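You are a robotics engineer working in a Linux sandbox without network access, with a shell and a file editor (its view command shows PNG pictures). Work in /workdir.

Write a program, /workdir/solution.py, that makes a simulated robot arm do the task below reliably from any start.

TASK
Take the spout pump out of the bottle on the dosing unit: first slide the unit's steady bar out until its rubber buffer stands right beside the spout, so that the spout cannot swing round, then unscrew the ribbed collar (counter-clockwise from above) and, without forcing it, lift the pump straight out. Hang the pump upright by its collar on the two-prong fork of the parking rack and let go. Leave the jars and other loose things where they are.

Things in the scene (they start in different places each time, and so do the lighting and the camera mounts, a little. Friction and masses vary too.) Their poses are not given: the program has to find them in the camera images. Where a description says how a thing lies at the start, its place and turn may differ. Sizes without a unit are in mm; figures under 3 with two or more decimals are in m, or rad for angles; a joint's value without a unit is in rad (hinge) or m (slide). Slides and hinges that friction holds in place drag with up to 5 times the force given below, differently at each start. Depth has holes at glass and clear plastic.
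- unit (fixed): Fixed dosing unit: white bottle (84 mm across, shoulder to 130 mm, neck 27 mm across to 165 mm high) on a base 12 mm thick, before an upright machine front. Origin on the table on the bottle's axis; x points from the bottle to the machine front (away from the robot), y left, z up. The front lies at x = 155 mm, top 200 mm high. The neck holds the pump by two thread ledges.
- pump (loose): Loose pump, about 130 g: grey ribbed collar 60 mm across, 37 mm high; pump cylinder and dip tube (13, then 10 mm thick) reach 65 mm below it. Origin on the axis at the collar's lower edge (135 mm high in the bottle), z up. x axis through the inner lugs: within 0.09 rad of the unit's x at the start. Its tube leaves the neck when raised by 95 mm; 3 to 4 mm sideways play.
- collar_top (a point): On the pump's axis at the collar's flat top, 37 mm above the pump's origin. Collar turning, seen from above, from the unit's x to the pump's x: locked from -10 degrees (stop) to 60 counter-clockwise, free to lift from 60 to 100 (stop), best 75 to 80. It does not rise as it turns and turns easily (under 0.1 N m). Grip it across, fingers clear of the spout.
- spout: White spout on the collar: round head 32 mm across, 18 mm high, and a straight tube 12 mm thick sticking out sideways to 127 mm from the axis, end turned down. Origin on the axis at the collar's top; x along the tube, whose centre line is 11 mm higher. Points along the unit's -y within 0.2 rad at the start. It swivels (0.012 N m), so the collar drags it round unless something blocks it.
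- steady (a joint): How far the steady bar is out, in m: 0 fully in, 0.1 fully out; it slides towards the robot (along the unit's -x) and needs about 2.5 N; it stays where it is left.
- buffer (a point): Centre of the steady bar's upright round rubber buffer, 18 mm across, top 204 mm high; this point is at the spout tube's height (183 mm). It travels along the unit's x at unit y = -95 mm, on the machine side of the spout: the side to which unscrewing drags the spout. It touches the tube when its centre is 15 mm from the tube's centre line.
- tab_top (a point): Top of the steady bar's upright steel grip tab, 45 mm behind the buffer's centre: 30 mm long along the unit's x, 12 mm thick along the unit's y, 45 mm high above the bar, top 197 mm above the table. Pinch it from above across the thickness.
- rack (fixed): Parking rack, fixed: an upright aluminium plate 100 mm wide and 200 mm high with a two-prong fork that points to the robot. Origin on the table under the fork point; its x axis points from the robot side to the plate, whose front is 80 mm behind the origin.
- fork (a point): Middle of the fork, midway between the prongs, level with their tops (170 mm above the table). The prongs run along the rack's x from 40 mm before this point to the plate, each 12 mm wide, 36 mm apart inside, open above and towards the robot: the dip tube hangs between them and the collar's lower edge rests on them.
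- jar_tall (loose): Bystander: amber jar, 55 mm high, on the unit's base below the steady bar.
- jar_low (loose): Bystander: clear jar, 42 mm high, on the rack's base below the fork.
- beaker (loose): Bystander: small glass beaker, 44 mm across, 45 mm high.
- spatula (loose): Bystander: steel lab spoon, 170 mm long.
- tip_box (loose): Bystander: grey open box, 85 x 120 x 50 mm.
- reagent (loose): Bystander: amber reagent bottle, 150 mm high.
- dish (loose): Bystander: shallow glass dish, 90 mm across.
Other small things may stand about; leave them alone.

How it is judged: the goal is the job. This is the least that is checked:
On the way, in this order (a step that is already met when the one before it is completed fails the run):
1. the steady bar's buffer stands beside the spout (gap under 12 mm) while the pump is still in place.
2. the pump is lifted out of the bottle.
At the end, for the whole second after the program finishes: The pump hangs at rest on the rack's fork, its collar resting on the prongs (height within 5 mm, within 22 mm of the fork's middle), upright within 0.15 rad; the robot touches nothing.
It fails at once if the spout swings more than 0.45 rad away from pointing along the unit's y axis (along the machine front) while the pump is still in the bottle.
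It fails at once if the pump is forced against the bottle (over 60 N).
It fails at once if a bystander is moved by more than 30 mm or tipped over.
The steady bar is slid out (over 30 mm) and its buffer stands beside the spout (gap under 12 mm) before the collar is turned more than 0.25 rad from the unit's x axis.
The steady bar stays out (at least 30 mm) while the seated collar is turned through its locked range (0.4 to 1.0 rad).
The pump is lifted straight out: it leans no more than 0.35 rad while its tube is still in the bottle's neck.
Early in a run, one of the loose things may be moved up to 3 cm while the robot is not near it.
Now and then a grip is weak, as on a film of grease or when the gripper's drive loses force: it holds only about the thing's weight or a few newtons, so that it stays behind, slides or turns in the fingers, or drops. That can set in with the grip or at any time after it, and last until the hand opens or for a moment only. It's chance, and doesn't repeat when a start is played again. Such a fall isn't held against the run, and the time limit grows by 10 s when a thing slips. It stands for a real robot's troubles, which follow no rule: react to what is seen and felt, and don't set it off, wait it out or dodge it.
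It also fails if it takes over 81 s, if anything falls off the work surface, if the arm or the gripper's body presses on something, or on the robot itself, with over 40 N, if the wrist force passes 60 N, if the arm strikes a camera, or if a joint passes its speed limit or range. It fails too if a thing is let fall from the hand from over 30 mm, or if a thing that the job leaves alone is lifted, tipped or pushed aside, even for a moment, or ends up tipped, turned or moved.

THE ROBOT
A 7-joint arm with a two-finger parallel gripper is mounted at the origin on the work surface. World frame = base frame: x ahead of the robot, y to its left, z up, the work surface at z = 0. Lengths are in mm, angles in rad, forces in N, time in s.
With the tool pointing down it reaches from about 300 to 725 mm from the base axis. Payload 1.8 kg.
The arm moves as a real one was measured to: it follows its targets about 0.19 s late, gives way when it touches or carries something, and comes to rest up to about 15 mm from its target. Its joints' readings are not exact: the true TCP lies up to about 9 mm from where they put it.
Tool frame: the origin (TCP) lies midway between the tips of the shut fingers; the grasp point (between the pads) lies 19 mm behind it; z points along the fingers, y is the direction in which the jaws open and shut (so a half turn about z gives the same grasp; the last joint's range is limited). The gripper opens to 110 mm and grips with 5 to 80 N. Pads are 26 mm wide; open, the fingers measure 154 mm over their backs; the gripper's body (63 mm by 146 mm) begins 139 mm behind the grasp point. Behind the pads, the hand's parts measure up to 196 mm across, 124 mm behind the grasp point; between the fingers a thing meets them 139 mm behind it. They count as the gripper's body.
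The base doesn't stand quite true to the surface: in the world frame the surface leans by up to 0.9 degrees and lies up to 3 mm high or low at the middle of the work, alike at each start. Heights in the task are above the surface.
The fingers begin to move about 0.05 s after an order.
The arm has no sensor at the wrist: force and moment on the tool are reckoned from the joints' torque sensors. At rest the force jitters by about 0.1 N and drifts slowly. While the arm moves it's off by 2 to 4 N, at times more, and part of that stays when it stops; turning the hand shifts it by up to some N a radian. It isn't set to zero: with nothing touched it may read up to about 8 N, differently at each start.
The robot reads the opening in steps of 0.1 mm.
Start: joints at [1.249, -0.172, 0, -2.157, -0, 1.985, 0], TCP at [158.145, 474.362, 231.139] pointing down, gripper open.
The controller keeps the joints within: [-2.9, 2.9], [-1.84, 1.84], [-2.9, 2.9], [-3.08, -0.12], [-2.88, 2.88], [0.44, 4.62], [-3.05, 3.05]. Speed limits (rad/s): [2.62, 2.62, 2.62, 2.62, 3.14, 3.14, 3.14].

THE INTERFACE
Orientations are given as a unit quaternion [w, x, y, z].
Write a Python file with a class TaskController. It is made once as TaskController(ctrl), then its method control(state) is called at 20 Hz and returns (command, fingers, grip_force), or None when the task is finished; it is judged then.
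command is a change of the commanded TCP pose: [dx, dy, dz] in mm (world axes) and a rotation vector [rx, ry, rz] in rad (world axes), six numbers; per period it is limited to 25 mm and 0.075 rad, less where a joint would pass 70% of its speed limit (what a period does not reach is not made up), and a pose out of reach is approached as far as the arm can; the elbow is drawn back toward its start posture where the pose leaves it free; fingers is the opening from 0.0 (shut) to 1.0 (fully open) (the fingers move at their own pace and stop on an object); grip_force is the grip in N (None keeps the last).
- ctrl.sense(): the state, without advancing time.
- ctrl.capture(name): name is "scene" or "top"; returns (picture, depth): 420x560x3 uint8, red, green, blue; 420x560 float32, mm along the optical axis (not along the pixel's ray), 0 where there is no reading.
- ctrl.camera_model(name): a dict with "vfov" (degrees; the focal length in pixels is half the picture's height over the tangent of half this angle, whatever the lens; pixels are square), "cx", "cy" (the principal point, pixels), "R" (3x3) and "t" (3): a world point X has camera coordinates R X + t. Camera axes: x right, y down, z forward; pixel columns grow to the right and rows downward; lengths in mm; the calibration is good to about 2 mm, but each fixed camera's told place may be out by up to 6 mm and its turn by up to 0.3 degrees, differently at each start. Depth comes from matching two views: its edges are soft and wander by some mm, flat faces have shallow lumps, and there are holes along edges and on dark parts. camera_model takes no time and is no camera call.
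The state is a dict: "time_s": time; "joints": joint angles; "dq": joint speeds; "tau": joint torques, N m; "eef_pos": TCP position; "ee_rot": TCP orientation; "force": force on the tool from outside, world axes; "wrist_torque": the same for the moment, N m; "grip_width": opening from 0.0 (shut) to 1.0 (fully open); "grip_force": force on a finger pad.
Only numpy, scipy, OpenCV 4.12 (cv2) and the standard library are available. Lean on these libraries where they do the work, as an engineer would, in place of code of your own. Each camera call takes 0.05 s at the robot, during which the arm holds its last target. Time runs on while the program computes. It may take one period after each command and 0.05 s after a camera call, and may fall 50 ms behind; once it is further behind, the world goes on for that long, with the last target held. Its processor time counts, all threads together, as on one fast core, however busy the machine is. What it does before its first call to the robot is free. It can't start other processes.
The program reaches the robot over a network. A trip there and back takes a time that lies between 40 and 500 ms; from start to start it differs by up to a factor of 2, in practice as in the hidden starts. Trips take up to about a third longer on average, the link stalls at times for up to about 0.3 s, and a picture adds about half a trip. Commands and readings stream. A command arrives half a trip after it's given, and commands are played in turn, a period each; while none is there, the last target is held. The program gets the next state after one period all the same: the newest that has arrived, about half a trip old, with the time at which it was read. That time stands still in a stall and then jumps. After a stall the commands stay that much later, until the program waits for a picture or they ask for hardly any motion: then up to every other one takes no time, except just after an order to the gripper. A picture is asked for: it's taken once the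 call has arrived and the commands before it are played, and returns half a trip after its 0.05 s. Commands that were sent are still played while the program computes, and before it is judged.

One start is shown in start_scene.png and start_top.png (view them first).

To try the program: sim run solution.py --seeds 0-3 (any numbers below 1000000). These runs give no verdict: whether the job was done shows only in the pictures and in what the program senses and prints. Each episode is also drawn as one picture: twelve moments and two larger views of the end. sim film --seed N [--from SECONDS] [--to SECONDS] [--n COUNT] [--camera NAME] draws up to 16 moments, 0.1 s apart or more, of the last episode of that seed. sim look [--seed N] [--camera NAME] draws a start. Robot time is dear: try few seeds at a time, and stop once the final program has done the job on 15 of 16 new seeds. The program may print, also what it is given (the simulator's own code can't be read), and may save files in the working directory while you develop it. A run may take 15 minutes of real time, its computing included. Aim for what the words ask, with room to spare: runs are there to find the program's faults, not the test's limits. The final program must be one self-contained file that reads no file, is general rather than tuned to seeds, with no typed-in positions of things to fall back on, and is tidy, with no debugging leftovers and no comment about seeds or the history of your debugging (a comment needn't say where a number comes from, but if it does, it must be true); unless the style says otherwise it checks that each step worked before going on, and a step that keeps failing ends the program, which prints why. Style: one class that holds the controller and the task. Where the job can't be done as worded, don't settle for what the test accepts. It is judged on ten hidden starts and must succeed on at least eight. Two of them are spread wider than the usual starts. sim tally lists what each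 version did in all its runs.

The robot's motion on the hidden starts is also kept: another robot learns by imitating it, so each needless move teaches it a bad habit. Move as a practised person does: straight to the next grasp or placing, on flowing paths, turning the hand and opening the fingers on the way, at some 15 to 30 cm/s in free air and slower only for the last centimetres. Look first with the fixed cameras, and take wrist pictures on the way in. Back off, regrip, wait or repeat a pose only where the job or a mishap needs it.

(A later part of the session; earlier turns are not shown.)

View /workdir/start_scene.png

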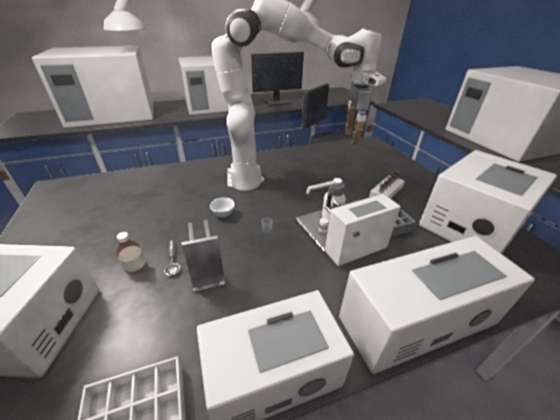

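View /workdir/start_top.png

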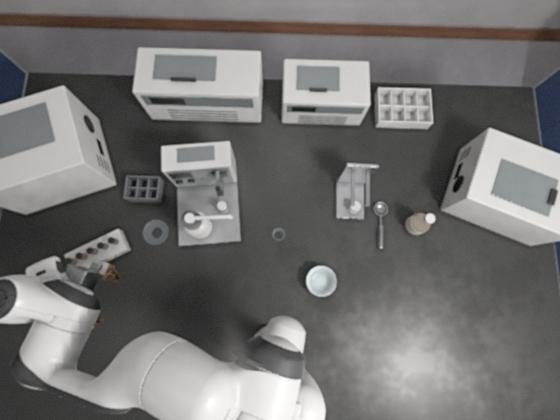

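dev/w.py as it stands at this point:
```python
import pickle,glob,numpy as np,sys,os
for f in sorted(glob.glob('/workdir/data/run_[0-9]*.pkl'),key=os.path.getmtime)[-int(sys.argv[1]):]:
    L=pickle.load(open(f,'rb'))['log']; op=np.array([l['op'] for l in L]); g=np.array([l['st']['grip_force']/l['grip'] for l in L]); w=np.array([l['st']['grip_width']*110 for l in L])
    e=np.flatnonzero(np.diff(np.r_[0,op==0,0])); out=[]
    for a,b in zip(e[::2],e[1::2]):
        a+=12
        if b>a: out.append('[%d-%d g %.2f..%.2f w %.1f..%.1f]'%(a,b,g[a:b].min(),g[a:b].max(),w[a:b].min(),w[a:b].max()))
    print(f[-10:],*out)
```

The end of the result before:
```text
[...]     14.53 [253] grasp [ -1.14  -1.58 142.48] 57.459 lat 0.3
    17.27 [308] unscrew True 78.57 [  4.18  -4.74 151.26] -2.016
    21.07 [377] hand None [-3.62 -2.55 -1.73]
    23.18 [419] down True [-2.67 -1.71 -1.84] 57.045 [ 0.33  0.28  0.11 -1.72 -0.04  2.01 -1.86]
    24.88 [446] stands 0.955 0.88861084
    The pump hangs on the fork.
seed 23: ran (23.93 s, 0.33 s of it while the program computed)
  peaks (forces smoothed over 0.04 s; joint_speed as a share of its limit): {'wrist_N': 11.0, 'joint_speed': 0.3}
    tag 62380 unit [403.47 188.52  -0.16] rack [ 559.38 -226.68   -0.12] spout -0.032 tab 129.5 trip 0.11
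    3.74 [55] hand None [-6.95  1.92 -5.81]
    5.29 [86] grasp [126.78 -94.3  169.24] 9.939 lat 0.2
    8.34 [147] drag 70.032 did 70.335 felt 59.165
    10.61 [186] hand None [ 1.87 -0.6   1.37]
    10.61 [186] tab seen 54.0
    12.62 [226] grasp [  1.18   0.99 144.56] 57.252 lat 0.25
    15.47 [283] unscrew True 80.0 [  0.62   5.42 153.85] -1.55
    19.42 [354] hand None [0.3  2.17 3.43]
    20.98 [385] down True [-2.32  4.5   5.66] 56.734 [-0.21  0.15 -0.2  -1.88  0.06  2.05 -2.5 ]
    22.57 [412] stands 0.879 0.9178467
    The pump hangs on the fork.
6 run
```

```bash
cd /workdir && awk 'length>120{print FILENAME": "FNR": "length}' solution.py; cat solution.py
```

```bash
cd /workdir && python3 dev/w.py 6; sim tally | tail -40
```

```text
solution.py: 741: 121
"""Take the spout pump out of the dosing unit's bottle and hang it on the parking rack.

The fixtures are found in both fixed cameras. Before each grasp or placing the scene camera
also finds the orange fingers, which ties the arm's readings to the picture.

Lengths are in mm and angles in rad. The "table frame" is the world as a camera sees it,
levelled on the work surface; the "arm frame" is the world as the joint readings give it.
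A fixture's pose is (x, y, yaw). The hand's attitude is (lean x, lean y, yaw): it points down,
turned by the yaw, and is then tipped so that the wrist moves towards the lean.
"""
from collections import deque
from itertools import product

import cv2
import numpy as np
from scipy.ndimage import gaussian_filter1d, maximum_filter
from scipy.optimize import least_squares
from scipy.spatial import ConvexHull
from scipy.spatial.transform import Rotation

UP = np.array([0.0, 0.0, 1.0])

# The robot.
PERIOD = 0.05
FULL_OPENING = 110.0
ARM_REACH = 760.0
WRIST_BEHIND_TIPS = 340.0
WRIST_RANGE = (290.0, 700.0)        # from the base axis, with the hand upright
LAG_RATE = 0.33                     # share of the way to its target that the arm covers in a period
TRIM_RATE = 0.3

# In which of the hand's six directions the trim is learnt.
FREE, HELD = np.ones(6), np.zeros(6)
TURNING, LIFTING = np.array([0, 0, 0, 0, 0, 1]), np.array([1, 1, 0, 1, 1, 1])

# The unit, the pump and the rack, each in its own frame.
MACHINE = (155.0, 240.0, -140.0, 80.0)  # x and y range of the machine's top
BAR_Y = -95.0
TAB_TOP = 197.0
TAB_THICKNESS = 12.0
TAB_BEHIND_BUFFER = 45.0
TAB_PLACES = np.arange(28.0, 133.0, 0.5)
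BUFFER_TOUCH = 15.0
COLLAR_SEAT = 135.0
COLLAR_WIDTH, COLLAR_HEIGHT = 60.0, 37.0
SPOUT_HEIGHT, SPOUT_REACH = 48.0, 127.0
FORK_HEIGHT = 170.0

# How the job is done.
FAST, BRISK = 280.0, 160.0
TURN_SPEED = 1.3
TRIES = 4
BUFFER_GAP, GAP_TOLERANCE = 2.5, 5.5
UNSCREW = np.radians(78)
TAB_OPENING, COLLAR_OPENING = 42.0, 90.0
TIPS_ABOVE_EDGE = 9.0               # fingertips above the collar's lower edge, with the hand upright
TIPPED_GRASP = (20.0, 9.0)          # with the hand tipped: height on the collar, fingertips past its axis
CLEAR_HEIGHT = 214.0                # fingertips, above the unit's highest part
CARRY_HEIGHT = 330.0                # fingertips, with a fallen pump in the hand

# The plan view of the work surface.
CELL = 5.0
PLAN_ORIGIN = np.array([100.0, -620.0])
PLAN_SHAPE = (166, 248)
PLAN_POINTS = np.dstack([(np.dstack(np.indices(PLAN_SHAPE)) + 0.5) * CELL + PLAN_ORIGIN, np.zeros(PLAN_SHAPE)])


class TaskController:
    class Failure(Exception):
        """A step that cannot be made to work."""

    def __init__(self, ctrl):
        cv2.setNumThreads(1)
        self.ctrl = ctrl
        self.unit_templates = self.turned_templates(self.unit_template, 60)
        self.rack_templates = self.turned_templates(self.rack_template, 26)
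        self.cams = {}
        self.hand_seen = False
        self.opening, self.grip = FULL_OPENING, 20.0
        self.steps = self.task()

    def control(self, state):
        self.state = state
        try:
            return next(self.steps), self.opening / FULL_OPENING, self.grip
        except StopIteration:
            return None
        except self.Failure as reason:
            print(f"Stopped: {reason}.")
            return None

    # ---------------------------------------------------------------- the job

    def task(self):
        self.survey()
        self.start_servo()
        yield from self.set_steady_bar()
        fetch = self.fetch_from_bottle(by_feel=False)
        for _ in range(TRIES):
            hung = yield from fetch
            if hung is not None:
                yield from self.lower_onto_fork(hung)
            _, depth = yield from self.look()
            if self.pump_stands_at(depth, self.place(self.rack, FORK_HEIGHT * UP)):
                print("The pump hangs on the fork.")
                return
            if self.pump_stands_at(depth, self.on_unit(0, 0, COLLAR_SEAT)):
                print("The pump is still in the bottle.")
                fetch = self.fetch_from_bottle(by_feel=True)
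            else:
                print("The pump has fallen.")
                fetch = self.fetch_from_table()
        raise self.Failure(f"the pump is not on the fork after {TRIES} tries")

    def on_unit(self, x, y, z):
        return self.place(self.unit, [x, y, z])

    def sight_hand(self):
        """Look, and tie the arm frame to the picture, or else keep the last tie; returns picture and depth."""
        for _ in range(TRIES):
            shot = yield from self.look()
            self.find_hand(*shot)
            if self.hand_seen:
                return shot
        raise self.Failure("the fingers are not to be seen")

    def set_steady_bar(self):
        """Slide the bar out to the spout; ends with the open hand above the collar."""
        goal = -BAR_Y * np.tan(self.spout) + (BUFFER_TOUCH + BUFFER_GAP) / np.cos(self.spout) + TAB_BEHIND_BUFFER
        for attempt in range(TRIES):
            self.opening = TAB_OPENING
            pinch = self.on_unit(self.tab_x - 3, BAR_Y, TAB_TOP - 27)
            yield from self.move((pinch + (55 if attempt else 68) * UP, self.upright(self.unit[2]), FAST))
            yield from self.sight_hand()
            yield from self.move((pinch + 42 * UP, None, BRISK), (pinch, None, 100))
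            yield from self.grasp(35, tolerance=4)
            if abs(self.width - TAB_THICKNESS) < 4.5:
                yield from self.drag(-self.heading(self.unit[2]), self.tab_x - goal)
            yield from self.release(TAB_OPENING)
            yield from self.move((self.raised(CLEAR_HEIGHT + 14), None, BRISK),
                                 (self.on_unit(0, 0, CLEAR_HEIGHT), self.collar_attitude(), BRISK),
                                 until=self.open_when_clear)
            self.tab_x = self.find_tab(*(yield from self.sight_hand()))
            if self.tab_x < goal + GAP_TOLERANCE:
                return
            print(f"The steady bar is {self.tab_x - goal:.0f} mm short.")
        raise self.Failure("the steady bar does not come out to the spout")

    def open_when_clear(self):
        if self.aim_at[2] > CLEAR_HEIGHT:
            self.opening = COLLAR_OPENING

    def collar_attitude(self):
        """How to grip the collar so that both fingers stay clear of the spout throughout the turn."""
        yaw = self.unit[2] + self.spout + (np.pi - UNSCREW) / 2
        return self.upright(yaw if abs(self.last_joint(self.unit, yaw + UNSCREW)) < 2.88 else yaw - np.pi)

    def holds_collar(self):
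        return abs(self.width - COLLAR_WIDTH) < 7

    def fetch_from_bottle(self, by_feel):
        """Unscrew the pump, lift it out and bring it above the fork.

        Returns the fingertips' place for hanging it, or None, with the hand open, if that failed.
        """
        seat = self.on_unit(0, 0, COLLAR_SEAT + TIPS_ABOVE_EDGE)
        yield from self.move((seat + 35 * UP, self.collar_attitude(), BRISK), (seat, None, 100))
        yield from self.grasp(14 if by_feel else 22, tolerance=3)
        seat, rest = self.aim_at, self.state["force"][2]
        if self.holds_collar() and (yield from self.unscrew(by_feel)):
            def trouble():
                if self.aim_at[2] > seat[2] + 145:
                    self.free = FREE
                jammed = self.hand_at[2] < seat[2] + 100 and rest - self.state["force"][2] > 14
                return jammed or not self.holds_collar()

            self.grip, self.free = 40.0, LIFTING
            hung = self.place(self.rack, (FORK_HEIGHT + TIPS_ABOVE_EDGE) * UP)
            if not (yield from self.move((self.raised(seat[2] + 175), None, BRISK),
                                         (hung + 130 * UP, self.rack_attitude(), FAST),
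                                         (hung + 85 * UP, None, 130), until=trouble)):
                return hung
        if self.width > 20 and np.linalg.norm((self.aim_at - seat)[:2]) < 20:
            # Whatever part of the pump is still held is set back before it is let go.
            yield from self.move((seat, None, 80), until=lambda: self.state["force"][2] - rest > 5)
            yield from self.wait(0.3)
        yield from self.release(COLLAR_OPENING)
        yield from self.move((self.raised(max(CLEAR_HEIGHT, self.aim_at[2])), None, BRISK))
        return None

    def unscrew(self, by_feel):
        """Turn the held collar and pull lightly; True if the pump comes free in a sound grip.

        After a failed try the collar's turn is unknown, so it is turned by feel: under the pull, until it rises.
        """
        height, turned = self.aim_at[2], self.upright(self.hand[5] + UNSCREW)

        def risen():
            return self.hand_at[2] > height + 8.5   # the locked thread has about 5 mm of play

        if not by_feel:
            self.free = TURNING
            yield from self.move((self.aim_at, turned, 55))
            yield from self.wait(1.0, lambda: abs(self.hand[5] - turned[2]) < 0.3)
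            self.aim[:2] = self.hand[:2]
        if self.state["grip_force"] < 0.6 * self.grip:
            print("The grip is weak.")
            return False
        self.free = LIFTING
        pull = (self.raised(height + 20), None, 55), (self.raised(height + 28), None, 14)
        loose = yield from self.move(*pull, until=risen)
        loose = loose or (yield from self.wait(0.4, risen))
        if by_feel and not loose:
            self.free = TURNING
            loose = yield from self.move((self.aim_at, turned, 25), until=risen)
            loose = loose or (yield from self.wait(0.6, risen))
        return loose and self.holds_collar()

    def rack_attitude(self):
        """The upright hand at the rack, turned no more than the spout and the last joint ask."""
        for turn in sorted(np.arange(-1.6, 1.61, 0.1), key=abs):
            spout, yaw = self.unit[2] + self.spout - np.pi / 2 + turn, self.aim[5] + turn
            if abs(self.last_joint(self.rack, yaw)) < 2.8 and self.spout_has_room(spout):
                return self.upright(yaw)
        raise self.Failure("there is no room for the spout at the rack")

    def spout_has_room(self, spout):
        """Whether the turned-down end of a hanging pump's spout, with this heading, is away from tall things."""
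        end = self.place(self.rack, [0, 0, 0]) + (SPOUT_REACH - 6) * self.heading(spout)
        return np.linalg.norm(self.tall_things - end, axis=1).min() > 35

    def lower_onto_fork(self, hung):
        """Lower the pump until the prongs carry it, let go and back away."""
        for _ in range(TRIES):
            yield from self.sight_hand()
            touched = yield from self.set_down(hung)
            if not self.holds_collar() or (touched and self.hand_at[2] < hung[2] + 32):
                break
            self.free = FREE
            yield from self.move((hung + 85 * UP, None, BRISK))
        else:
            raise self.Failure("the pump does not come to rest on the fork")
        yield from self.release(COLLAR_OPENING)
        yield from self.move((self.aim_at + 75 * self.towards_wrist(self.aim[3:]), None, BRISK))

    def set_down(self, target):
        """Lower the held pump, slowly near the target, until something carries it; True if so."""
        rest, heights = self.state["force"][2], {}

        def ended():
            heights[self.state["time_s"]] = self.hand_at[2]
            stopped = np.ptp(list(heights.values())[-3:]) < 1.2
            return (stopped and self.state["force"][2] - rest > 3.5) or not self.holds_collar()

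        touched = yield from self.move((target + 14 * UP, None, 120), (target - 18 * UP, None, 30), until=ended)
        self.free = HELD
        touched = touched or (yield from self.wait(0.6, ended))
        self.give_way()
        yield from self.wait(0.15)
        return touched

    # ---------------------------------------------------------------- a fallen pump

    def fetch_from_table(self):
        """Pick the pump up from its side and bring it, upright, above the fork; returns like fetch_from_bottle.

        The hand grips it tipped towards the spout's head, so that it need not lie level to hold the pump upright.
        A pump that cannot be gripped like that where it lies is first laid down elsewhere.
        """
        aside = self.home * [1, np.copysign(1, self.aim_at[1]), 0] + CARRY_HEIGHT * UP
        yield from self.move((self.raised(CARRY_HEIGHT), None, BRISK),
                             (aside, self.upright(np.arctan2(aside[1], aside[0])), FAST))
        collar, axis, side = self.find_fallen_pump(*(yield from self.look("top")))
        plan = self.plan_righting(collar, axis, side)
        if plan is None:
            attitude, spot, spot_attitude, plan = self.plan_laying_down(collar, axis, side)
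            if not (yield from self.pick_up(collar, attitude)):
                return None
            tips = self.tips_for(spot, spot_attitude)
            if not (yield from self.carry(tips + 70 * UP, spot_attitude)):
                return None
            yield from self.set_down(tips)
            yield from self.release(COLLAR_OPENING)
            collar = spot
        attitude, hang_attitude = plan
        hung = self.tips_for(self.place(self.rack, (FORK_HEIGHT + TIPPED_GRASP[0]) * UP), hang_attitude)
        if (yield from self.pick_up(collar, attitude)) and (yield from self.carry(hung + 85 * UP, hang_attitude)):
            return hung
        return None

    def carry(self, target, attitude):
        """Take the held pump up, over everything and down to the target; False, with the hand open, if it is lost."""
        lost = yield from self.move((self.raised(CARRY_HEIGHT), None, FAST),
                                    (np.append(target[:2], CARRY_HEIGHT), attitude, FAST),
                                    (target, None, BRISK), until=lambda: not self.holds_collar())
        if lost:
            yield from self.release(COLLAR_OPENING)
        yield from self.wait(0.3)
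        return not lost

    def pick_up(self, collar, attitude):
        """Grip the lying pump's collar from above; if it is missed, open and rise again."""
        tips = self.tips_for(collar, attitude)
        self.opening = COLLAR_OPENING
        if np.linalg.norm((self.aim_at - tips)[:2]) > 40:
            yield from self.move((np.append(tips[:2], 260), attitude, FAST))
            yield from self.sight_hand()
        else:
            yield from self.move((self.aim_at + 60 * UP, None, BRISK), (tips + 75 * UP, attitude, BRISK))
        yield from self.move((tips + 60 * UP, None, BRISK), (tips, None, 70))
        yield from self.grasp(40, tolerance=3)
        held = self.holds_collar()
        if not held:
            yield from self.release(COLLAR_OPENING)
            yield from self.move((self.raised(CARRY_HEIGHT), None, FAST))
        self.free = FREE
        return held

    def tips_for(self, collar, attitude):
< truncated lines 321-691 >
...ose,
                                 loss="cauchy", f_scale=0.4, x_scale=[1, 1, 0.01], xtol=1e-4).x
        return pose

    def tube_contrast(self, grey, lines):
        """For each line of points, how much it looks like a bright tube in the top camera (at most 2)."""
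        across = np.cross(UP, lines[:, -1:] - lines[:, :1])
        across /= np.linalg.norm(across, axis=-1, keepdims=True)
        outer_left, left, right, outer_right = (self.sample(grey, self.project("top", lines + offset * across))
                                                for offset in (8.5, 3.5, -3.5, -8.5))
        return (np.tanh((left - outer_left) / 30) + np.tanh((right - outer_right) / 30)).mean(axis=1)

    def find_spout(self, grey, depth, unit):
        """The spout's turn from the unit's -y: roughly from the depth, then from the picture."""
        turns = np.arange(-0.4, 0.4, 0.004)
        lines = self.heading(turns - np.pi / 2)[:, None] * np.arange(45.0, 118.0, 3.0)[:, None]
        lines = self.place(unit, lines + (COLLAR_SEAT + SPOUT_HEIGHT) * UP)
        seen = self.sample_depth(depth, self.project("top", lines))
        raised = np.where(seen == 0, 0.5, abs(seen - self.distance("top", lines)) < 60).mean(axis=1)
        roughly = turns[gaussian_filter1d(raised, 8).argmax()]
        return turns[np.where(abs(turns - roughly) < 0.09, self.tube_contrast(grey, lines), -np.inf).argmax()]

    def along_bar(self, unit, points):
        """Points given relative to the table below the tab's middle, for each possible place of the tab."""
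        return self.place(unit, points + TAB_PLACES[:, None, None] * [1, 0, 0] + [0, BAR_Y, 0])

    def bar_brightness(self, name, grey, unit, points):
        return np.log(self.sample(grey, self.project(name, self.along_bar(unit, points))).clip(0) + 20).mean(axis=1)

    def tab_contrast(self, name, grey, unit):
        """For each possible place of the tab, how much its top looks like a bright oblong."""
        def brightness(xs, ys):
            return self.bar_brightness(name, grey, unit, self.block(xs, ys, [TAB_TOP]))

        length, middle = np.arange(-12, 13, 3), (-2, 0, 2)
        return (brightness(length, middle) - brightness(length, (-10, 10))
                + brightness((-12, -10, 10, 12), middle) - brightness((-21, -19, 19, 21), middle))

    def find_tab(self, picture, depth):
        """The tab's x on the unit, from the depth and brightness of tab and buffer in the scene camera."""
        def depth_fit(points):
            points = self.along_bar(self.unit, points)
            seen = self.sample_depth(depth, self.project("scene", points))
            off = seen - self.distance("scene", points) - 2     # thin parts read a little far
            return np.where(seen == 0, 0.15, np.exp(-off ** 2 / 50)).mean(axis=1)

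        def brightness(points):
            return self.bar_brightness("scene", grey, self.unit, points)

        grey = self.grey(picture)
        x, y, _ = self.local(self.unit, self.eye("scene")) - [30, BAR_Y, 0]
        buffer = self.place([-TAB_BEHIND_BUFFER, 0, np.arctan2(y, x)], self.block([9], (-2, 0, 2), (191, 194, 197, 200)))
        tab_end = self.block((-12, -9, -6), (-2, 0, 2), [TAB_TOP])
        tab_back = self.block([15], (-2, 0, 2), np.arange(160, 193, 4))
        score = (depth_fit(tab_back) + depth_fit(buffer) + 0.7 * (brightness(tab_end) - brightness(buffer))
                 + 0.25 * self.tab_contrast("scene", grey, self.unit))
        return TAB_PLACES[gaussian_filter1d(score, 4).argmax()]

    def pump_stands_at(self, depth, origin):
        """Whether the scene camera sees the collar and the spout's head, upright, at this place."""
        collar, head = self.post(COLLAR_WIDTH / 2, 0, COLLAR_HEIGHT), self.post(16, COLLAR_HEIGHT, COLLAR_HEIGHT + 18)
        return np.mean(abs(self.depth_errors(depth, [collar + origin, head + origin])) < 16) > 0.5

    def find_fallen_pump(self, picture, depth):
        """The grasp point on the lying pump's axis, the axis' heading and the spout's side (1: left of it).

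        The collar is a new lump in the top camera's depth, and the two tubes are bright lines beside it.
        """
        grey, depth = self.grey(picture), cv2.medianBlur(depth, 3)
        rays = self.rays("top", np.dstack(np.indices(depth.shape)[::-1]))
        points = rays * depth[..., None] + self.eye("top")
        new = (depth > 0) & (self.first_depth - depth > 20) & (abs(points[..., 2] - 65) < 25)
        count, lumps = cv2.connectedComponents(self.without_specks(new, 4).astype(np.uint8))
        fits = [self.fit_lying_pump(grey, points[lumps == lump], side) for lump in range(1, count) for side in (-1, 1)]
        contrast, collar, axis, side = max(fits, key=lambda fit: fit[0], default=(0, None, None, None))
        if contrast < 1.35:
            raise self.Failure("the fallen pump is not to be seen lying flat")

        # Glass gives no depth; its holes count as things of a beaker's height.
        glass = rays[self.without_specks(depth == 0, 2)]
        glass = self.eye("top") + glass * (45 - self.eye("top")[2]) / glass[:, 2:]
        self.map_obstacles(np.vstack([points[depth > 0], glass]), collar, axis, side)
        return collar + self.top_to_scene, axis, side

    def map_obstacles(self, points, collar, axis, side):
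        """Keep the heights, with a margin all round, of what the top camera sees besides the pump and the arm."""
        x, y, z = self.local([*collar[:2], axis], points).T
        pump = self.within(x, y, -100, 48, -18, 18) | self.within(x, y, -32, 50, -44, 44)
        pump = (pump | self.within(x, y * side, 0, 48, 0, 140)) & (z < collar[2] + 45)
        arm = (z > CARRY_HEIGHT - 30) & (points[:, 0] < 350)
        heights = self.height_map(points[~pump & ~arm] + self.top_to_scene)
        self.obstacles = maximum_filter(np.where(heights > 9, heights, 0), 5)

    def fit_lying_pump(self, grey, lump, side):
        """The best contrast, grasp point and axis heading if this lump is the collar; also returns the side."""
        height = np.percentile(lump[:, 2], 80) - COLLAR_WIDTH / 2
        x, y = np.median(lump[lump[:, 2] > height + 20, :2], axis=0)
        fits, steps = self.block([x], [y], np.arange(0, 2 * np.pi, 0.05)), np.arange(-4, 5)
        for step in (2.0, 1.0):
            x, y, axis = fits[self.lying_pump_contrast(grey, fits, height, side).argmax()]
            fits = self.block(x + step * steps, y + step * steps, axis + 0.015 * step * steps)
        contrast = self.lying_pump_contrast(grey, fits, height, side)
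        x, y, axis = fits[contrast.argmax()]
        return contrast.max(), np.array([x, y, height]), axis, side

    def lying_pump_contrast(self, grey, fits, height, side):
        """For each (x, y, axis heading) of the grasp point, how well the dip tube and the spout show."""
        middle = np.c_[fits[:, :2], np.full(len(fits), height)][:, None]
        up, sideways = self.heading(fits[:, 2:]), side * self.heading(fits[:, 2:] + np.pi / 2)
        dip_tube = middle - up * (TIPPED_GRASP[0] + np.arange(10.0, 61.0, 5.0))[:, None]
        sloping = sideways * 0.98 - UP * 0.19   # the spout's end rests on the table
        spout = middle + up * (SPOUT_HEIGHT - TIPPED_GRASP[0]) + sloping * np.arange(30.0, 116.0, 8.0)[:, None]
        return (self.tube_contrast(grey, dip_tube) + self.tube_contrast(grey, spout)) / 2

    def hand_solids(self):
        """In the table frame: the four orange parts of the fingers, their two grey brackets and the body."""
        wedge = [(0, 0), (2.5, 0), (40, -80), (39, -124), (0, -124)]
        orange, grey = [], []
        for side in (-1, 1):
            orange.append(np.array([(x, side * (self.width / 2 + y), z) for x in (-13, 13) for y, z in wedge]))
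            orange.append(self.block((-13, 13), side * (self.width / 2 + np.array([0, 11])), (-124, -140)))
            grey.append(self.block((-16.5, 16.5), side * (self.width / 2 + np.array([11, 43])), (-124, -146)))
        body, turn = self.block((-25, 25), (-73, 73), (-155, -228)), self.turn_of(self.hand[3:])
        return [turn.apply(solid) + self.hand_at for solid in (*orange, *grey, body)]

    def find_hand(self, picture, depth):
        """Correct the arm frame by where the scene camera sees the fingers, if it does."""
        cam, solids = self.cams["scene"], self.hand_solids()
        fingers = np.vstack(solids[:4])
        middle = fingers.mean(axis=0)
        distance = self.distance("scene", middle)

        # The orange outline gives the direction in which the fingers lie ...
        reach = 14
        part = self.render(solids, self.window(fingers, 4, fine=2))[1]
        shape = ((part >= 0) & (part < 4)).astype(np.float32)
        shape = cv2.resize(shape, None, fx=0.5, fy=0.5, interpolation=cv2.INTER_AREA)
        orange = np.clip(picture[..., 0].astype(np.float32) - picture[..., 2], 0, 40)
        scores = cv2.matchTemplate(self.sample(orange, self.window(fingers, 4 + reach)),
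                                   cv2.GaussianBlur(shape, (0, 0), 1.6), cv2.TM_CCOEFF_NORMED)
        _, score, _, peak = cv2.minMaxLoc(cv2.resize(scores, None, fx=8, fy=8, interpolation=cv2.INTER_CUBIC))
        error = np.append((np.array(peak) + 0.5) / 8 - 0.5 - reach, 0.0) @ cam["R"] * distance / cam["f"]

        # ... and their depth gives the distance.
        farther = self.depth_errors(depth, [solid + error for solid in solids[:-1]])
        farther = farther[abs(farther) < 35]
        if score < 0.7 or len(farther) < 40:
            return
        error += (middle + error - self.eye("scene")) / distance * np.median(farther)
        if self.hand_seen:
            if np.linalg.norm(error) > 20:
                return
            error[2] /= 2   # the height is the least certain, and is averaged with earlier sightings
        self.shift, self.hand_seen = self.shift - self.tilt.apply(error), True

    # ---------------------------------------------------------------- geometry and pictures

    @staticmethod
    def place(pose, points):
        """Points given in a fixture's frame, in the table frame."""
        return np.asarray(points, float) @ Rotation.from_rotvec(pose[2] * UP).as_matrix().T + [pose[0], pose[1], 0.0]

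    @staticmethod
    def local(pose, points):
        """Points of the table frame in a fixture's frame."""
        return (points - np.array([pose[0], pose[1], 0.0])) @ Rotation.from_rotvec(pose[2] * UP).as_matrix()

    @staticmethod
    def within(x, y, x0, x1, y0, y1):
        return (x > x0) & (x < x1) & (y > y0) & (y < y1)

    @staticmethod
    def block(xs, ys, zs):
        return np.array(list(product(xs, ys, zs)), float)

    def post(self, radius, low, high):
        ring = radius * self.heading(np.arange(12) * np.pi / 6)
        return np.vstack([ring + low * UP, ring + high * UP])

    @staticmethod
    def outline(corners, z):
        """Points and directions along a level polyline, about 6 mm apart."""
        corners = np.c_[corners, np.full(len(corners), z)]
        rows = []
        for a, b in zip(corners, corners[1:]):
            length = np.linalg.norm(b - a)
            count = max(1, round(length / 6))
            rows += [np.r_[a + (b - a) * (i + 0.5) / count, (b - a) / length] for i in range(count)]
        return np.array(rows)

    def rectangle(self, x0, x1, y0, y1, z):
        return self.outline([(x0, y0), (x1, y0), (x1, y1), (x0, y1), (x0, y0)], z)

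    @staticmethod
    def cells(points):
        return np.floor((points[:, :2] - PLAN_ORIGIN) / CELL).astype(int)

    def height_map(self, points):
        """The highest point in each cell of the plan."""
        cells = self.cells(points)
        inside = ((cells >= 0) & (cells < PLAN_SHAPE)).all(axis=1)
        heights = np.zeros(PLAN_SHAPE)
        np.maximum.at(heights, tuple(cells[inside].T), points[inside, 2])
        return heights

    def eye(self, name):
        return -self.cams[name]["R"].T @ self.cams[name]["t"]

    def rays(self, name, pixels):
        """Directions through pixels, scaled to a depth of 1."""
        cam = self.cams[name]
        return (pixels - [cam["cx"], cam["cy"]]) / cam["f"] @ cam["R"][:2] + cam["R"][2]

    def cloud(self, name, depth, step=1):
        rows, columns = (step * index for index in np.nonzero(depth[::step, ::step]))
        return self.rays(name, np.c_[columns, rows]) * depth[rows, columns, None] + self.eye(name)

    def project(self, name, points):
        cam = self.cams[name]
        seen = points @ cam["R"].T + cam["t"]
        return seen[..., :2] / seen[..., 2:] * cam["f"] + [cam["cx"], cam["cy"]]

    def distance(self, name, points):
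        """The depth at which a camera sees points."""
        return points @ self.cams[name]["R"][2] + self.cams[name]["t"][2]

    @staticmethod
    def grey(picture):
        return cv2.cvtColor(picture, cv2.COLOR_RGB2GRAY).astype(np.float32)

    @staticmethod
    def without_specks(mask, size):
        return cv2.morphologyEx(mask.astype(np.uint8), cv2.MORPH_OPEN, np.ones((size, size))) > 0

    @staticmethod
    def sample(image, pixels):
        return cv2.remap(image, pixels.astype(np.float32), None, cv2.INTER_CUBIC, borderMode=cv2.BORDER_REPLICATE)

    @staticmethod
    def sample_depth(depth, pixels):
        return cv2.remap(depth, pixels.astype(np.float32), None, cv2.INTER_NEAREST)

    def window(self, points, margin, fine=1):
        """The scene camera's pixels in the box around some points, each split `fine` times both ways."""
        pixels = self.project("scene", points)
        low, high = np.floor(pixels.min(axis=0)) - margin, np.ceil(pixels.max(axis=0)) + margin
        columns, rows = (np.arange(a - 0.5, b + 0.5, 1 / fine) + 0.5 / fine for a, b in zip(low, high))
        return np.dstack(np.meshgrid(columns, rows))

    def render(self, solids, pixels):
        """For pixels of the scene camera, the depth of the nearest convex solid and its index (-1 for none)."""
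        rays, depths = self.rays("scene", pixels).astype(np.float32), []
        for corners in solids:
            faces = np.unique(ConvexHull(corners - self.eye("scene")).equations.round(4), axis=0).astype(np.float32)
            facing = np.tensordot(faces[:, :3], rays, (1, -1)) + 1e-9
            hits = -faces[:, 3, None, None] / facing
            enter = np.where(facing < 0, hits, -np.inf).max(axis=0)
            depths.append(np.where(enter < np.where(facing > 0, hits, np.inf).min(axis=0), enter, np.inf))
        depth = np.min(depths, axis=0)
        return depth, np.where(np.isfinite(depth), np.argmin(depths, axis=0), -1)

    def depth_errors(self, depth, solids):
        """By how much the scene camera's depth exceeds that of the solids, away from their outline."""
        pixels = self.window(np.vstack(solids), 2)
        expected, _ = self.render(solids, pixels)
        inner = cv2.erode(np.isfinite(expected).astype(np.uint8), np.ones((5, 5)), borderValue=0) > 0
        return (self.sample_depth(depth, pixels) - expected)[inner]
```

```text
_52141.pkl [118-173 g 1.00..1.00 w 10.0..10.1] [249-412 g 0.55..1.00 w 57.1..57.6]
_36888.pkl [106-163 g 1.00..1.00 w 10.1..10.4] [248-396 g 0.55..1.01 w 57.0..57.5]
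_68033.pkl [107-158 g 1.00..1.01 w 10.1..10.4] [238-394 g 0.55..1.00 w 56.9..57.4]
_85267.pkl [118-167 g 1.00..1.00 w 10.1..10.2] [243-405 g 0.55..1.00 w 57.0..57.6]
_62380.pkl [89-147 g 1.00..1.00 w 9.9..10.1] [229-385 g 0.55..1.01 w 56.7..57.3]
_28479.pkl [108-170 g 1.00..1.01 w 10.1..10.2] [255-419 g 0.55..1.00 w 57.0..57.5]
versions 1-1: 12 runs
version 2, dev/exp1.py: 2 runs, on seeds 0-1; peak wrist force 1 N, highest fall 0 mm, largest shift of a thing to be left alone 0 mm
version 3, dev/run.py: 2 runs, on seeds 0-1; peak wrist force 14 N, highest fall 0 mm, largest shift of a thing to be left alone 0 mm
version 4, dev/run.py: 3 runs, on seeds 1-2,5; peak wrist force 8 N, highest fall 0 mm, largest shift of a thing to be left alone 0 mm
version 5, dev/run.py: 6 runs, on seeds 1-6; peak wrist force 13 N, highest fall 0 mm, largest shift of a thing to be left alone 0 mm
version 6, dev/run.py: 8 runs, on seeds 7-14; peak wrist force 12 N, highest fall 0 mm, largest shift of a thing to be left alone 0 mm
version 7, dev/run.py: 2 runs, on seeds 2,9; peak wrist force 39 N, highest fall 18 mm, largest shift of a thing to be left alone 0 mm
version 8, dev/run.py: 6 runs, on seeds 1-4,8,10; peak wrist force 22 N, highest fall 182 mm, largest shift of a thing to be left alone 47 mm
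version 9, dev/run.py: 2 runs, on seeds 9,15; peak wrist force 21 N, highest fall 13 mm, largest shift of a thing to be left alone 0 mm
version 10, dev/run.py: 4 runs, on seeds 4,10,16-17; peak wrist force 8 N, highest fall 176 mm, largest shift of a thing to be left alone 243 mm
version 11, dev/run.py: 3 runs, on seeds 1,4,15; peak wrist force 13 N, highest fall 33 mm, largest shift of a thing to be left alone 0 mm
version 12, dev/run.py: 2 runs, on seeds 4,15; peak wrist force 13 N, highest fall 4 mm, largest shift of a thing to be left alone 0 mm
version 13, dev/run.py: 6 runs, on seeds 18-23; peak wrist force 11 N, highest fall 0 mm, largest shift of a thing to be left alone 0 mm
The program as it stands hasn't run.
```

```bash
cd /workdir && python3 - <<'E'
s=open('solution.py').read()
a="        buffer = self.place([-TAB_BEHIND_BUFFER, 0, np.arctan2(y, x)], self.block([9], (-2, 0, 2), (191, 194, 197, 200)))\n"
b="        facing_camera = [-TAB_BEHIND_BUFFER, 0, np.arctan2(y, x)]\n        buffer = self.place(facing_camera, self.block([9], (-2, 0, 2), (191, 194, 197, 200)))\n"
assert a in s
open('solution.py','w').write(s.replace(a,b))
E
sed -n 318,695p solution.py
```

```text

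    def tips_for(self, collar, attitude):
        """The fingertips' place for a grasp through this point of the pump's axis."""
        return collar - TIPPED_GRASP[1] * self.towards_wrist(attitude)

    def plan_righting(self, collar, axis, side):
        """Attitudes for gripping a lying pump and for hanging it, or None if there are none."""
        fork = self.place(self.rack, FORK_HEIGHT * UP)
        for lean, flip in product(np.radians([45, 55, 35]), (0, np.pi)):
            grasp = self.tipped(collar, lean, axis, axis + flip)
            if grasp is None or not self.hand_has_room(collar, grasp):
                continue
            for towards in self.rack[2] + np.pi + np.radians(sorted(range(-100, 101, 20), key=abs)):
                hang = self.tipped(fork, np.pi / 2 - lean, towards, towards + flip + np.pi)
                if hang is not None and self.spout_has_room(towards - side * np.pi / 2):
                    return grasp, hang
        return None

    def tipped(self, at, lean, towards, yaw):
        """The attitude with this lean and yaw (up to full turns), or None if the arm cannot take it there."""
        wrist = at + WRIST_BEHIND_TIPS * np.sin(lean) * self.heading(towards)
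        yaw += 2 * np.pi * np.round(self.last_joint(wrist, yaw) / (2 * np.pi))
        nearest = WRIST_RANGE[0] + 80 * lean    # a tipped hand has its wrist low, where the arm is cramped sooner
        if nearest < np.hypot(*wrist[:2]) < WRIST_RANGE[1] and abs(self.last_joint(wrist, yaw)) < 2.3:
            return np.append(lean * self.heading(towards)[:2], yaw)
        return None

    def plan_laying_down(self, collar, axis, side):
        """How to move a lying pump, with the hand upright, to the nearest free spot where it can be righted.

        Returns the attitude for the grasp, the spot, the attitude there, and the plan for righting it.
        """
        grasps = {flip: self.tipped(collar, 0.0, 0.0, axis + flip) for flip in (0, np.pi)}
        grasps = {flip: grasp for flip, grasp in grasps.items()
                  if grasp is not None and self.hand_has_room(collar, grasp)}
        if not grasps:
            raise self.Failure("the hand cannot get at the fallen pump")
        footprint = np.vstack([self.block(np.arange(-95, 56, 10), np.arange(-60, 61, 20), [0]),
                               self.block((8, 28, 48), side * np.arange(60, 141, 10), [0])])
        spots = PLAN_POINTS[::8, ::8].reshape(-1, 3) + COLLAR_WIDTH / 2 * UP
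        spots = spots[(abs(np.hypot(*spots.T[:2]) - 480) < 140) & (spots[:, 0] > 150) & (abs(spots[:, 1]) < 420)]
        spots = spots[np.linalg.norm(spots - collar, axis=1).argsort()]
        for spot, turn, flip in product(spots, (np.pi / 2, -np.pi / 2, np.pi, 0.0), grasps):
            axis = np.arctan2(spot[1], spot[0]) + turn
            if self.is_clear(self.place([*spot[:2], axis], footprint)):
                attitude, plan = self.tipped(spot, 0.0, 0.0, axis + flip), self.plan_righting(spot, axis, side)
                if attitude is not None and plan is not None and self.hand_has_room(spot, attitude):
                    return grasps[flip], spot, attitude, plan
        raise self.Failure("there is no room to right the fallen pump")

    def hand_has_room(self, collar, attitude):
        """Whether the open hand can come down onto a lying pump's collar."""
        backs = [(COLLAR_OPENING / 2 + min(3 - z / 2, 43), z) for z in range(0, -141, -10)]
        fingers = [self.block((-13, 13), (-y, y), [z]) for y, z in backs]
        body = self.block((-32, 32), np.arange(-75, 76, 15), np.arange(-158, -240, -20))
        wrist = self.block(np.arange(-90, 91, 20), np.arange(-90, 91, 20), np.arange(-250, -420, -20))
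        hand = self.turn_of(attitude).apply(np.vstack([*fingers, body, wrist]))
        return self.is_clear(hand + self.tips_for(collar, attitude))

    def is_clear(self, points):
        """Whether points lie above everything that stands on the table."""
        rows, columns = np.clip(self.cells(points), 0, np.array(PLAN_SHAPE) - 1).T
        return ((self.obstacles[rows, columns] == 0) | (self.obstacles[rows, columns] < points[:, 2] - 5)).all()

    # ---------------------------------------------------------------- moving

    @property
    def width(self):
        return self.state["grip_width"] * FULL_OPENING

    @property
    def hand(self):
        """The hand's place in the arm frame and its attitude, as read."""
        turn = self.tilt.inv() * Rotation.from_quat(self.state["ee_rot"], scalar_first=True)
        back = turn.apply(-UP)
        lean = back[:2] / np.sinc(np.arccos(min(back[2], 1.0)) / np.pi)
        twist = (turn.inv() * self.turn_of([*lean, self.aim[5]])).as_rotvec()[2]
        return np.r_[self.state["eef_pos"], lean, self.aim[5] + twist]

    @property
    def hand_at(self):
        """The fingertips' middle in the table frame."""
        return self.tilt.inv().apply(self.state["eef_pos"] - self.shift)

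    @property
    def aim_at(self):
        """Where the fingertips are meant to be, in the table frame."""
        return self.tilt.inv().apply(self.aim[:3] - self.shift)

    def raised(self, height):
        return np.append(self.aim_at[:2], height)

    @staticmethod
    def heading(angle):
        return np.stack([np.cos(angle), np.sin(angle), np.zeros(np.shape(angle))], -1)

    @staticmethod
    def upright(yaw):
        return np.array([0.0, 0.0, yaw])

    @staticmethod
    def turn_of(attitude):
        return Rotation.from_rotvec([-attitude[1], attitude[0], 0.0]) * Rotation.from_euler("xz", [np.pi, attitude[2]])

    def towards_wrist(self, attitude):
        return self.turn_of(attitude).apply(-UP)

    @staticmethod
    def last_joint(wrist, yaw):
        """About where the last joint stands with the wrist above this place."""
        return np.arctan2(wrist[1], wrist[0]) - yaw

    def start_servo(self):
        self.aim = np.zeros(6)
        self.aim, self.home = self.hand, self.hand_at
        self.sent, self.trim, self.free = self.aim.copy(), np.zeros(6), FREE
        self.forget_commands()

    def forget_commands(self):
        """Start the model of the arm's lag afresh, with the arm at rest on its last target."""
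        self.in_flight = deque([self.sent] * round((self.trip + 0.11) / PERIOD))
        self.model, self.lately = self.sent, np.zeros(6)
        self.read_at = self.state["time_s"]

    def step(self):
        """One period: follow the aim, trimmed by what friction and loads keep the arm from it.

        The trim is the difference between a model of the lagging arm and its readings. It is not
        learnt along a fast motion, where timing errors swamp it, nor where a held thing guides the hand.
        """
        advance = LAG_RATE * (self.in_flight.popleft() - self.model)
        self.model, self.lately = self.model + advance, 0.75 * self.lately + 0.4 * advance
        if self.state["time_s"] > self.read_at:
            self.read_at = self.state["time_s"]
            change = self.free * (self.model - self.hand - self.trim)
            for part, slow, limit in ((slice(0, 3), 1.2, 20.0), (slice(3, 6), 0.008, 0.06)):
                motion = self.lately[part]
                change[part] -= motion * (motion @ change[part]) / (motion @ motion + slow ** 2)
                self.trim[part] += TRIM_RATE * self.free[part] * change[part]
                self.trim[part] /= max(1.0, np.linalg.norm(self.trim[part]) / limit)
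        change = self.aim + self.trim - self.sent
        change /= max(1.0, np.linalg.norm(change[:3]) / 22, np.linalg.norm(change[3:]) / 0.072)
        before, self.sent = self.sent, self.sent + change
        self.in_flight.append(self.sent)
        spin = (self.turn_of(self.sent[3:]) * self.turn_of(before[3:]).inv()).as_rotvec()
        yield np.r_[change[:3], self.tilt.apply(spin)]

    def move(self, *legs, until=lambda: False):
        """Run legs (target, attitude, speed) as one path with rounded corners; True if `until` ended it.

        An attitude of None keeps the one before. In a slow leg the hand also turns slowly.
        """
        points, spans = [self.aim.copy()], []
        for target, attitude, speed in legs:
            points.append(np.r_[self.tilt.apply(target) + self.shift, points[-1][3:] if attitude is None else attitude])
            way, spin = np.linalg.norm(np.reshape(points[-1] - points[-2], (2, 3)), axis=1)
            turn_speed = min(TURN_SPEED, speed / 60) / (2 if np.any(points[-1][3:5]) else 1)
            spans.append(max(way / speed, spin / turn_speed, 0.2))
        velocities = np.diff(points, axis=0) / np.array(spans)[:, None]
        changes = np.diff(np.pad(velocities, ((1, 1), (0, 0))), axis=0)
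        room = np.minimum(np.r_[spans, np.inf], np.r_[np.inf, spans])
        blends = np.minimum(0.25 + np.linalg.norm(changes[:, :3], axis=1) / 900, 1.2 * room)
        corners = np.cumsum([blends[0] / 2, *spans])
        for time in np.arange(PERIOD, corners[-1] + blends[-1] / 2 + PERIOD, PERIOD):
            self.aim = points[0] + self.ramped(time - corners + blends / 2, blends) @ changes
            yield from self.step()
            if until():
                return True
        return False

    @staticmethod
    def ramped(time, ramp):
        """The way covered by a speed that rises smoothly from 0 to 1 within `ramp` seconds."""
        share = np.clip(time / ramp, 0.0, 1.0)
        return ramp * (share - np.sin(np.pi * share) / np.pi) / 2 + np.maximum(time - ramp, 0.0)

    def wait(self, seconds, until=lambda: False):
        """Hold the aim for so many seconds; True if `until` ended it."""
        for _ in range(round(seconds / PERIOD)):
            if until():
                return True
            yield from self.step()
        return until()

    def look(self, name="scene"):
        """A picture and its depth, taken as soon as the arm has caught up with its commands."""
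        free, self.free = self.free, HELD
        yield from self.wait(0.25)
        shot = self.ctrl.capture(name)
        self.state, self.free = self.ctrl.sense(), free
        self.forget_commands()
        return shot

    def grasp(self, grip, tolerance):
        """Shut the fingers once the hand has arrived, and let the thing guide the hand."""
        yield from self.wait(1.5, lambda: np.linalg.norm(self.aim[:3] - self.state["eef_pos"]) < tolerance)
        self.free, self.opening, self.grip = HELD, 0.0, grip
        self.latency, before = 0.0, self.width
        while self.width > before - 1 and self.latency < 0.8:
            self.latency += PERIOD
            yield from self.step()
        yield from self.wait(0.6, lambda: self.state["grip_force"] > 0.7 * grip)
        yield from self.wait(0.1)
        self.give_way()

    def give_way(self):
        """Take the hand's place as the aim, which unloads it."""
        self.aim[:3] = self.state["eef_pos"]

    def release(self, opening):
        self.opening = opening
        yield from self.wait(0.2)
        self.free = FREE

    def drag(self, direction, distance):
        """Pull a held slide along. The arm gives way to the drag, so the aim has to run ahead.

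        The aim advances by a share of the way that is left, less the advances that the readings cannot show yet.
        """
        direction, start = self.tilt.apply(direction), self.state["eef_pos"].copy()
        unseen = deque([0.0], maxlen=round((self.latency + 0.3) / PERIOD))
        for _ in range(round(5.5 / PERIOD)):
            left = distance - (self.state["eef_pos"] - start) @ direction
            bent = (self.aim[:3] - self.state["eef_pos"]) @ direction - sum(unseen)
            if left < 2.5 or bent > 55:
                break
            wanted = np.clip(0.2 * (left - sum(unseen)), 0.3, 4.0)
            unseen.append(np.clip(wanted, unseen[-1] - 1.0, unseen[-1] + 0.75))
            self.aim[:3] += unseen[-1] * direction
            yield from self.step()
        # Unbend the arm, or it would spring away when the fingers open.
        for place in np.linspace(self.aim[:3], self.state["eef_pos"] + 3 * direction, 6)[1:]:
            self.aim[:3] = place
            yield from self.step()
        yield from self.wait(0.15)

    # ---------------------------------------------------------------- finding things

    def survey(self):
        """Find the work surface, the unit, the rack, the spout and the steady bar."""
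        started = self.state["time_s"]
        shots = {name: self.ctrl.capture(name) for name in ("top", "scene")}
        self.state = self.ctrl.sense()
        self.trip = np.clip(((self.state["time_s"] - started) / 2 - 0.05) / 1.4, 0.04, 0.5)
        planes = [self.level_camera(name, depth) for name, (_, depth) in shots.items()]
        grey = {name: self.grey(picture) for name, (picture, _) in shots.items()}
        self.first_depth = shots["top"][1]

        heights = self.height_map(self.cloud("top", self.first_depth))
        tall = ((heights > 150) & (heights < 220)).astype(np.float32)
        unit = self.match_plan(tall, self.unit_templates, "dosing unit")
        x, y, _ = np.moveaxis(self.local(unit, PLAN_POINTS), -1, 0)
        rack = self.match_plan(tall * ~self.within(x, y, -50, 255, -150, 90), self.rack_templates, "parking rack")
        pump, bar = self.within(x, y, -50, 50, -140, 50), self.within(x, y, -10, 155, BAR_Y - 10, BAR_Y + 10)
        self.tall_things = PLAN_POINTS[((heights > 150) & ~pump) | bar | self.within(x, y, *MACHINE)]
        unit = self.fit_edges("top", grey["top"], self.unit_edges("top"), unit, 8)
        rack = self.fit_edges("top", grey["top"], self.rack_edges("top"), rack, 8)
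        self.spout = self.find_spout(grey["top"], self.first_depth, unit)
        contrast = self.tab_contrast("top", grey["top"], unit)
        self.tab_x = TAB_PLACES[np.where(TAB_PLACES > 95, contrast, -np.inf).argmax()]     # the bar is not yet out

        # The hand is measured in the scene camera, so the fixtures are placed in its table frame.
        self.unit = self.fit_edges("scene", grey["scene"], self.unit_edges("scene"), unit, 20)
        self.unit[2] = (self.unit[2] + unit[2]) / 2
        self.top_to_scene = np.append(self.unit[:2] - unit[:2], 0.0)
        self.rack = rack + self.top_to_scene
        seen = self.fit_edges("scene", grey["scene"], self.rack_edges("scene"), self.rack, 4)
        across = self.heading(rack[2] + np.pi / 2)
        self.rack += across * (across @ (seen - self.rack)) / 2

        # Until the hand has been seen, the mean of the two cameras is the best guess.
        self.tilt, self.shift = self.plane_pose(np.mean(planes, axis=0))
        self.shift -= self.top_to_scene / 2

    def level_camera(self, name, depth):
        """Fit the work surface, z = a x + b y + c, and keep the camera's model in its table frame."""
        cam = self.cams[name] = dict(self.ctrl.camera_model(name))
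        cam["f"] = depth.shape[0] / 2 / np.tan(np.radians(cam["vfov"]) / 2)
        points = self.cloud(name, depth, step=3)
        x, y, z = points.T
        points = points[(abs(z) < 25) & self.within(x, y, 150, 800, -450, 450)]
        rows = np.c_[points[:, :2], np.ones(len(points))]
        flat = np.ones(len(points), bool)
        for _ in range(8):
            plane = np.linalg.lstsq(rows[flat], points[flat, 2], rcond=None)[0]
            height = points[:, 2] - rows @ plane
            flat = abs(height) < 2.5 * height[flat].std()
        tilt, shift = self.plane_pose(plane)
        cam["t"] = cam["t"] + cam["R"] @ shift
        cam["R"] = cam["R"] @ tilt.as_matrix()
        return plane

    @staticmethod
    def plane_pose(plane):
        """Rotation and shift that take z = 0 to the plane."""
        a, b, c = plane
        return Rotation.from_rotvec([b, -a, 0.0]), c * UP

    def unit_template(self, x, y):
        """Parts of the plan that the unit fills, and parts that it leaves empty."""
        radius = np.hypot(x, y)
        round_pump = (radius > 45) & (radius < 70) & (y > -30)
        round_machine = self.within(x, y, 115, 240, -160, 100) & ~self.within(x, y, 150, 240, -145, 85)
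        return (radius < 35, self.within(x, y, *MACHINE)), (round_pump, round_machine & (abs(y - BAR_Y) > 20))

    def rack_template(self, x, y):
        """Parts of the plan that the rack fills, and parts that it leaves empty."""
        y = abs(y)
        tips, roots = self.within(x, y, -40, 20, 18, 30), self.within(x, y, 20, 75, 18, 30)
        plate = self.within(x, y, 74, 88, -1, 50)
        beside = self.within(x, y, -60, 65, -1, 13) | self.within(x, y, -60, 65, 36, 60)
        ends = self.within(x, y, 97, 115, -1, 60) | self.within(x, y, -60, -45, -1, 60)
        return (tips, roots, plate), (beside, ends)

    @staticmethod
    def turned_templates(template, half):
        x, y = np.mgrid[-half:half + 1, -half:half + 1] * CELL
        kernels = []
        for yaw in np.arange(-0.63, 0.64, 0.07):
            c, s = np.cos(yaw), np.sin(yaw)
            filled, empty = (np.mean([part / part.sum() for part in parts], axis=0)
                             for parts in template(c * x + s * y, c * y - s * x))
            kernels.append((yaw, (filled - empty).astype(np.float32)))
        return kernels

    def match_plan(self, plan, templates, what):
        """A fixture's rough pose, from the plan of what is about as tall as it."""
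        scores = np.array([cv2.filter2D(plan, -1, kernel, borderType=cv2.BORDER_CONSTANT) for _, kernel in templates])
        scores[:, np.linalg.norm(PLAN_POINTS, axis=-1) > ARM_REACH] = 0.0
        turn, row, column = np.unravel_index(scores.argmax(), scores.shape)
        if scores.max() < 0.35:
            raise self.Failure(f"the {what} is not to be seen")
        return np.append(PLAN_POINTS[row, column, :2], templates[turn][0])

    def unit_edges(self, name):
        """Edges that a camera sees: the machine's top, its lid, the spout's head and the base."""
        edges = [self.rectangle(*MACHINE, 200), self.rectangle(178.5, 228.5, -90, 30, 201),
                 self.outline(16 * self.heading(np.linspace(-0.9, 4.0, 16))[:, :2], 190)]
        if name == "top":
            edges.append(self.outline([(140, 80), (-60, 80), (-60, -140), (60, -140)], 12))
        return np.vstack(edges)

    def rack_edges(self, name):
        """Edges that a camera sees: the plate's top, the prongs and the base."""
        edges = [self.rectangle(80, 92, -50, 50, 200)]
        edges += [self.outline([(40, y - 6), (-40, y - 6), (-40, y + 6), (40, y + 6)], FORK_HEIGHT) for y in (-24, 24)]
        if name == "top":
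            edges.append(self.outline([(70, 50), (-50, 50), (-50, -50), (70, -50)], 10))
        return np.vstack(edges)

    def fit_edges(self, name, grey, edges, pose, search):
        """Refine a fixture's pose so that its edges lie on the picture's; it may be `search` mm off."""
        def pixels(at):
            return self.project(name, self.place(at, edges[:, :3]))

        along = self.project(name, self.place(pose, edges[:, :3] + edges[:, 3:])) - pixels(pose)
        across = along[:, ::-1] * [1, -1] / np.linalg.norm(along, axis=1, keepdims=True)

        def contrast(at):
            return abs(self.sample(grey, at + 0.75 * across) - self.sample(grey, at - 0.75 * across))

        steps = np.arange(-search, search + 1, 2.0)
        shifts = self.block(steps, steps, [0])
        shifted = self.project(name, self.place(pose, edges[:, :3]) + shifts[:, None])
        pose = pose + shifts[np.sqrt(contrast(shifted)).mean(axis=1).argmax()]
        for reach in (2.5, 1.5, 1.2):
            offsets = np.arange(-reach, reach + 0.01, 0.1)
            start = pixels(pose)
            strength = contrast(start + offsets[:, None, None] * across)
            best, peak = strength.argmax(axis=0), strength.max(axis=0)
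            weight = np.sqrt(np.minimum(peak / 25, 1)) * (best > 0) * (best < len(offsets) - 1) * (peak > 6)
            found = start + offsets[best, None] * across
            pose = least_squares(lambda at: weight * ((pixels(at) - found) * across).sum(axis=1), pose,
                                 loss="cauchy", f_scale=0.4, x_scale=[1, 1, 0.01], xtol=1e-4).x
        return pose

    def tube_contrast(self, grey, lines):
        """For each line of points, how much it looks like a bright tube in the top camera (at most 2)."""
```

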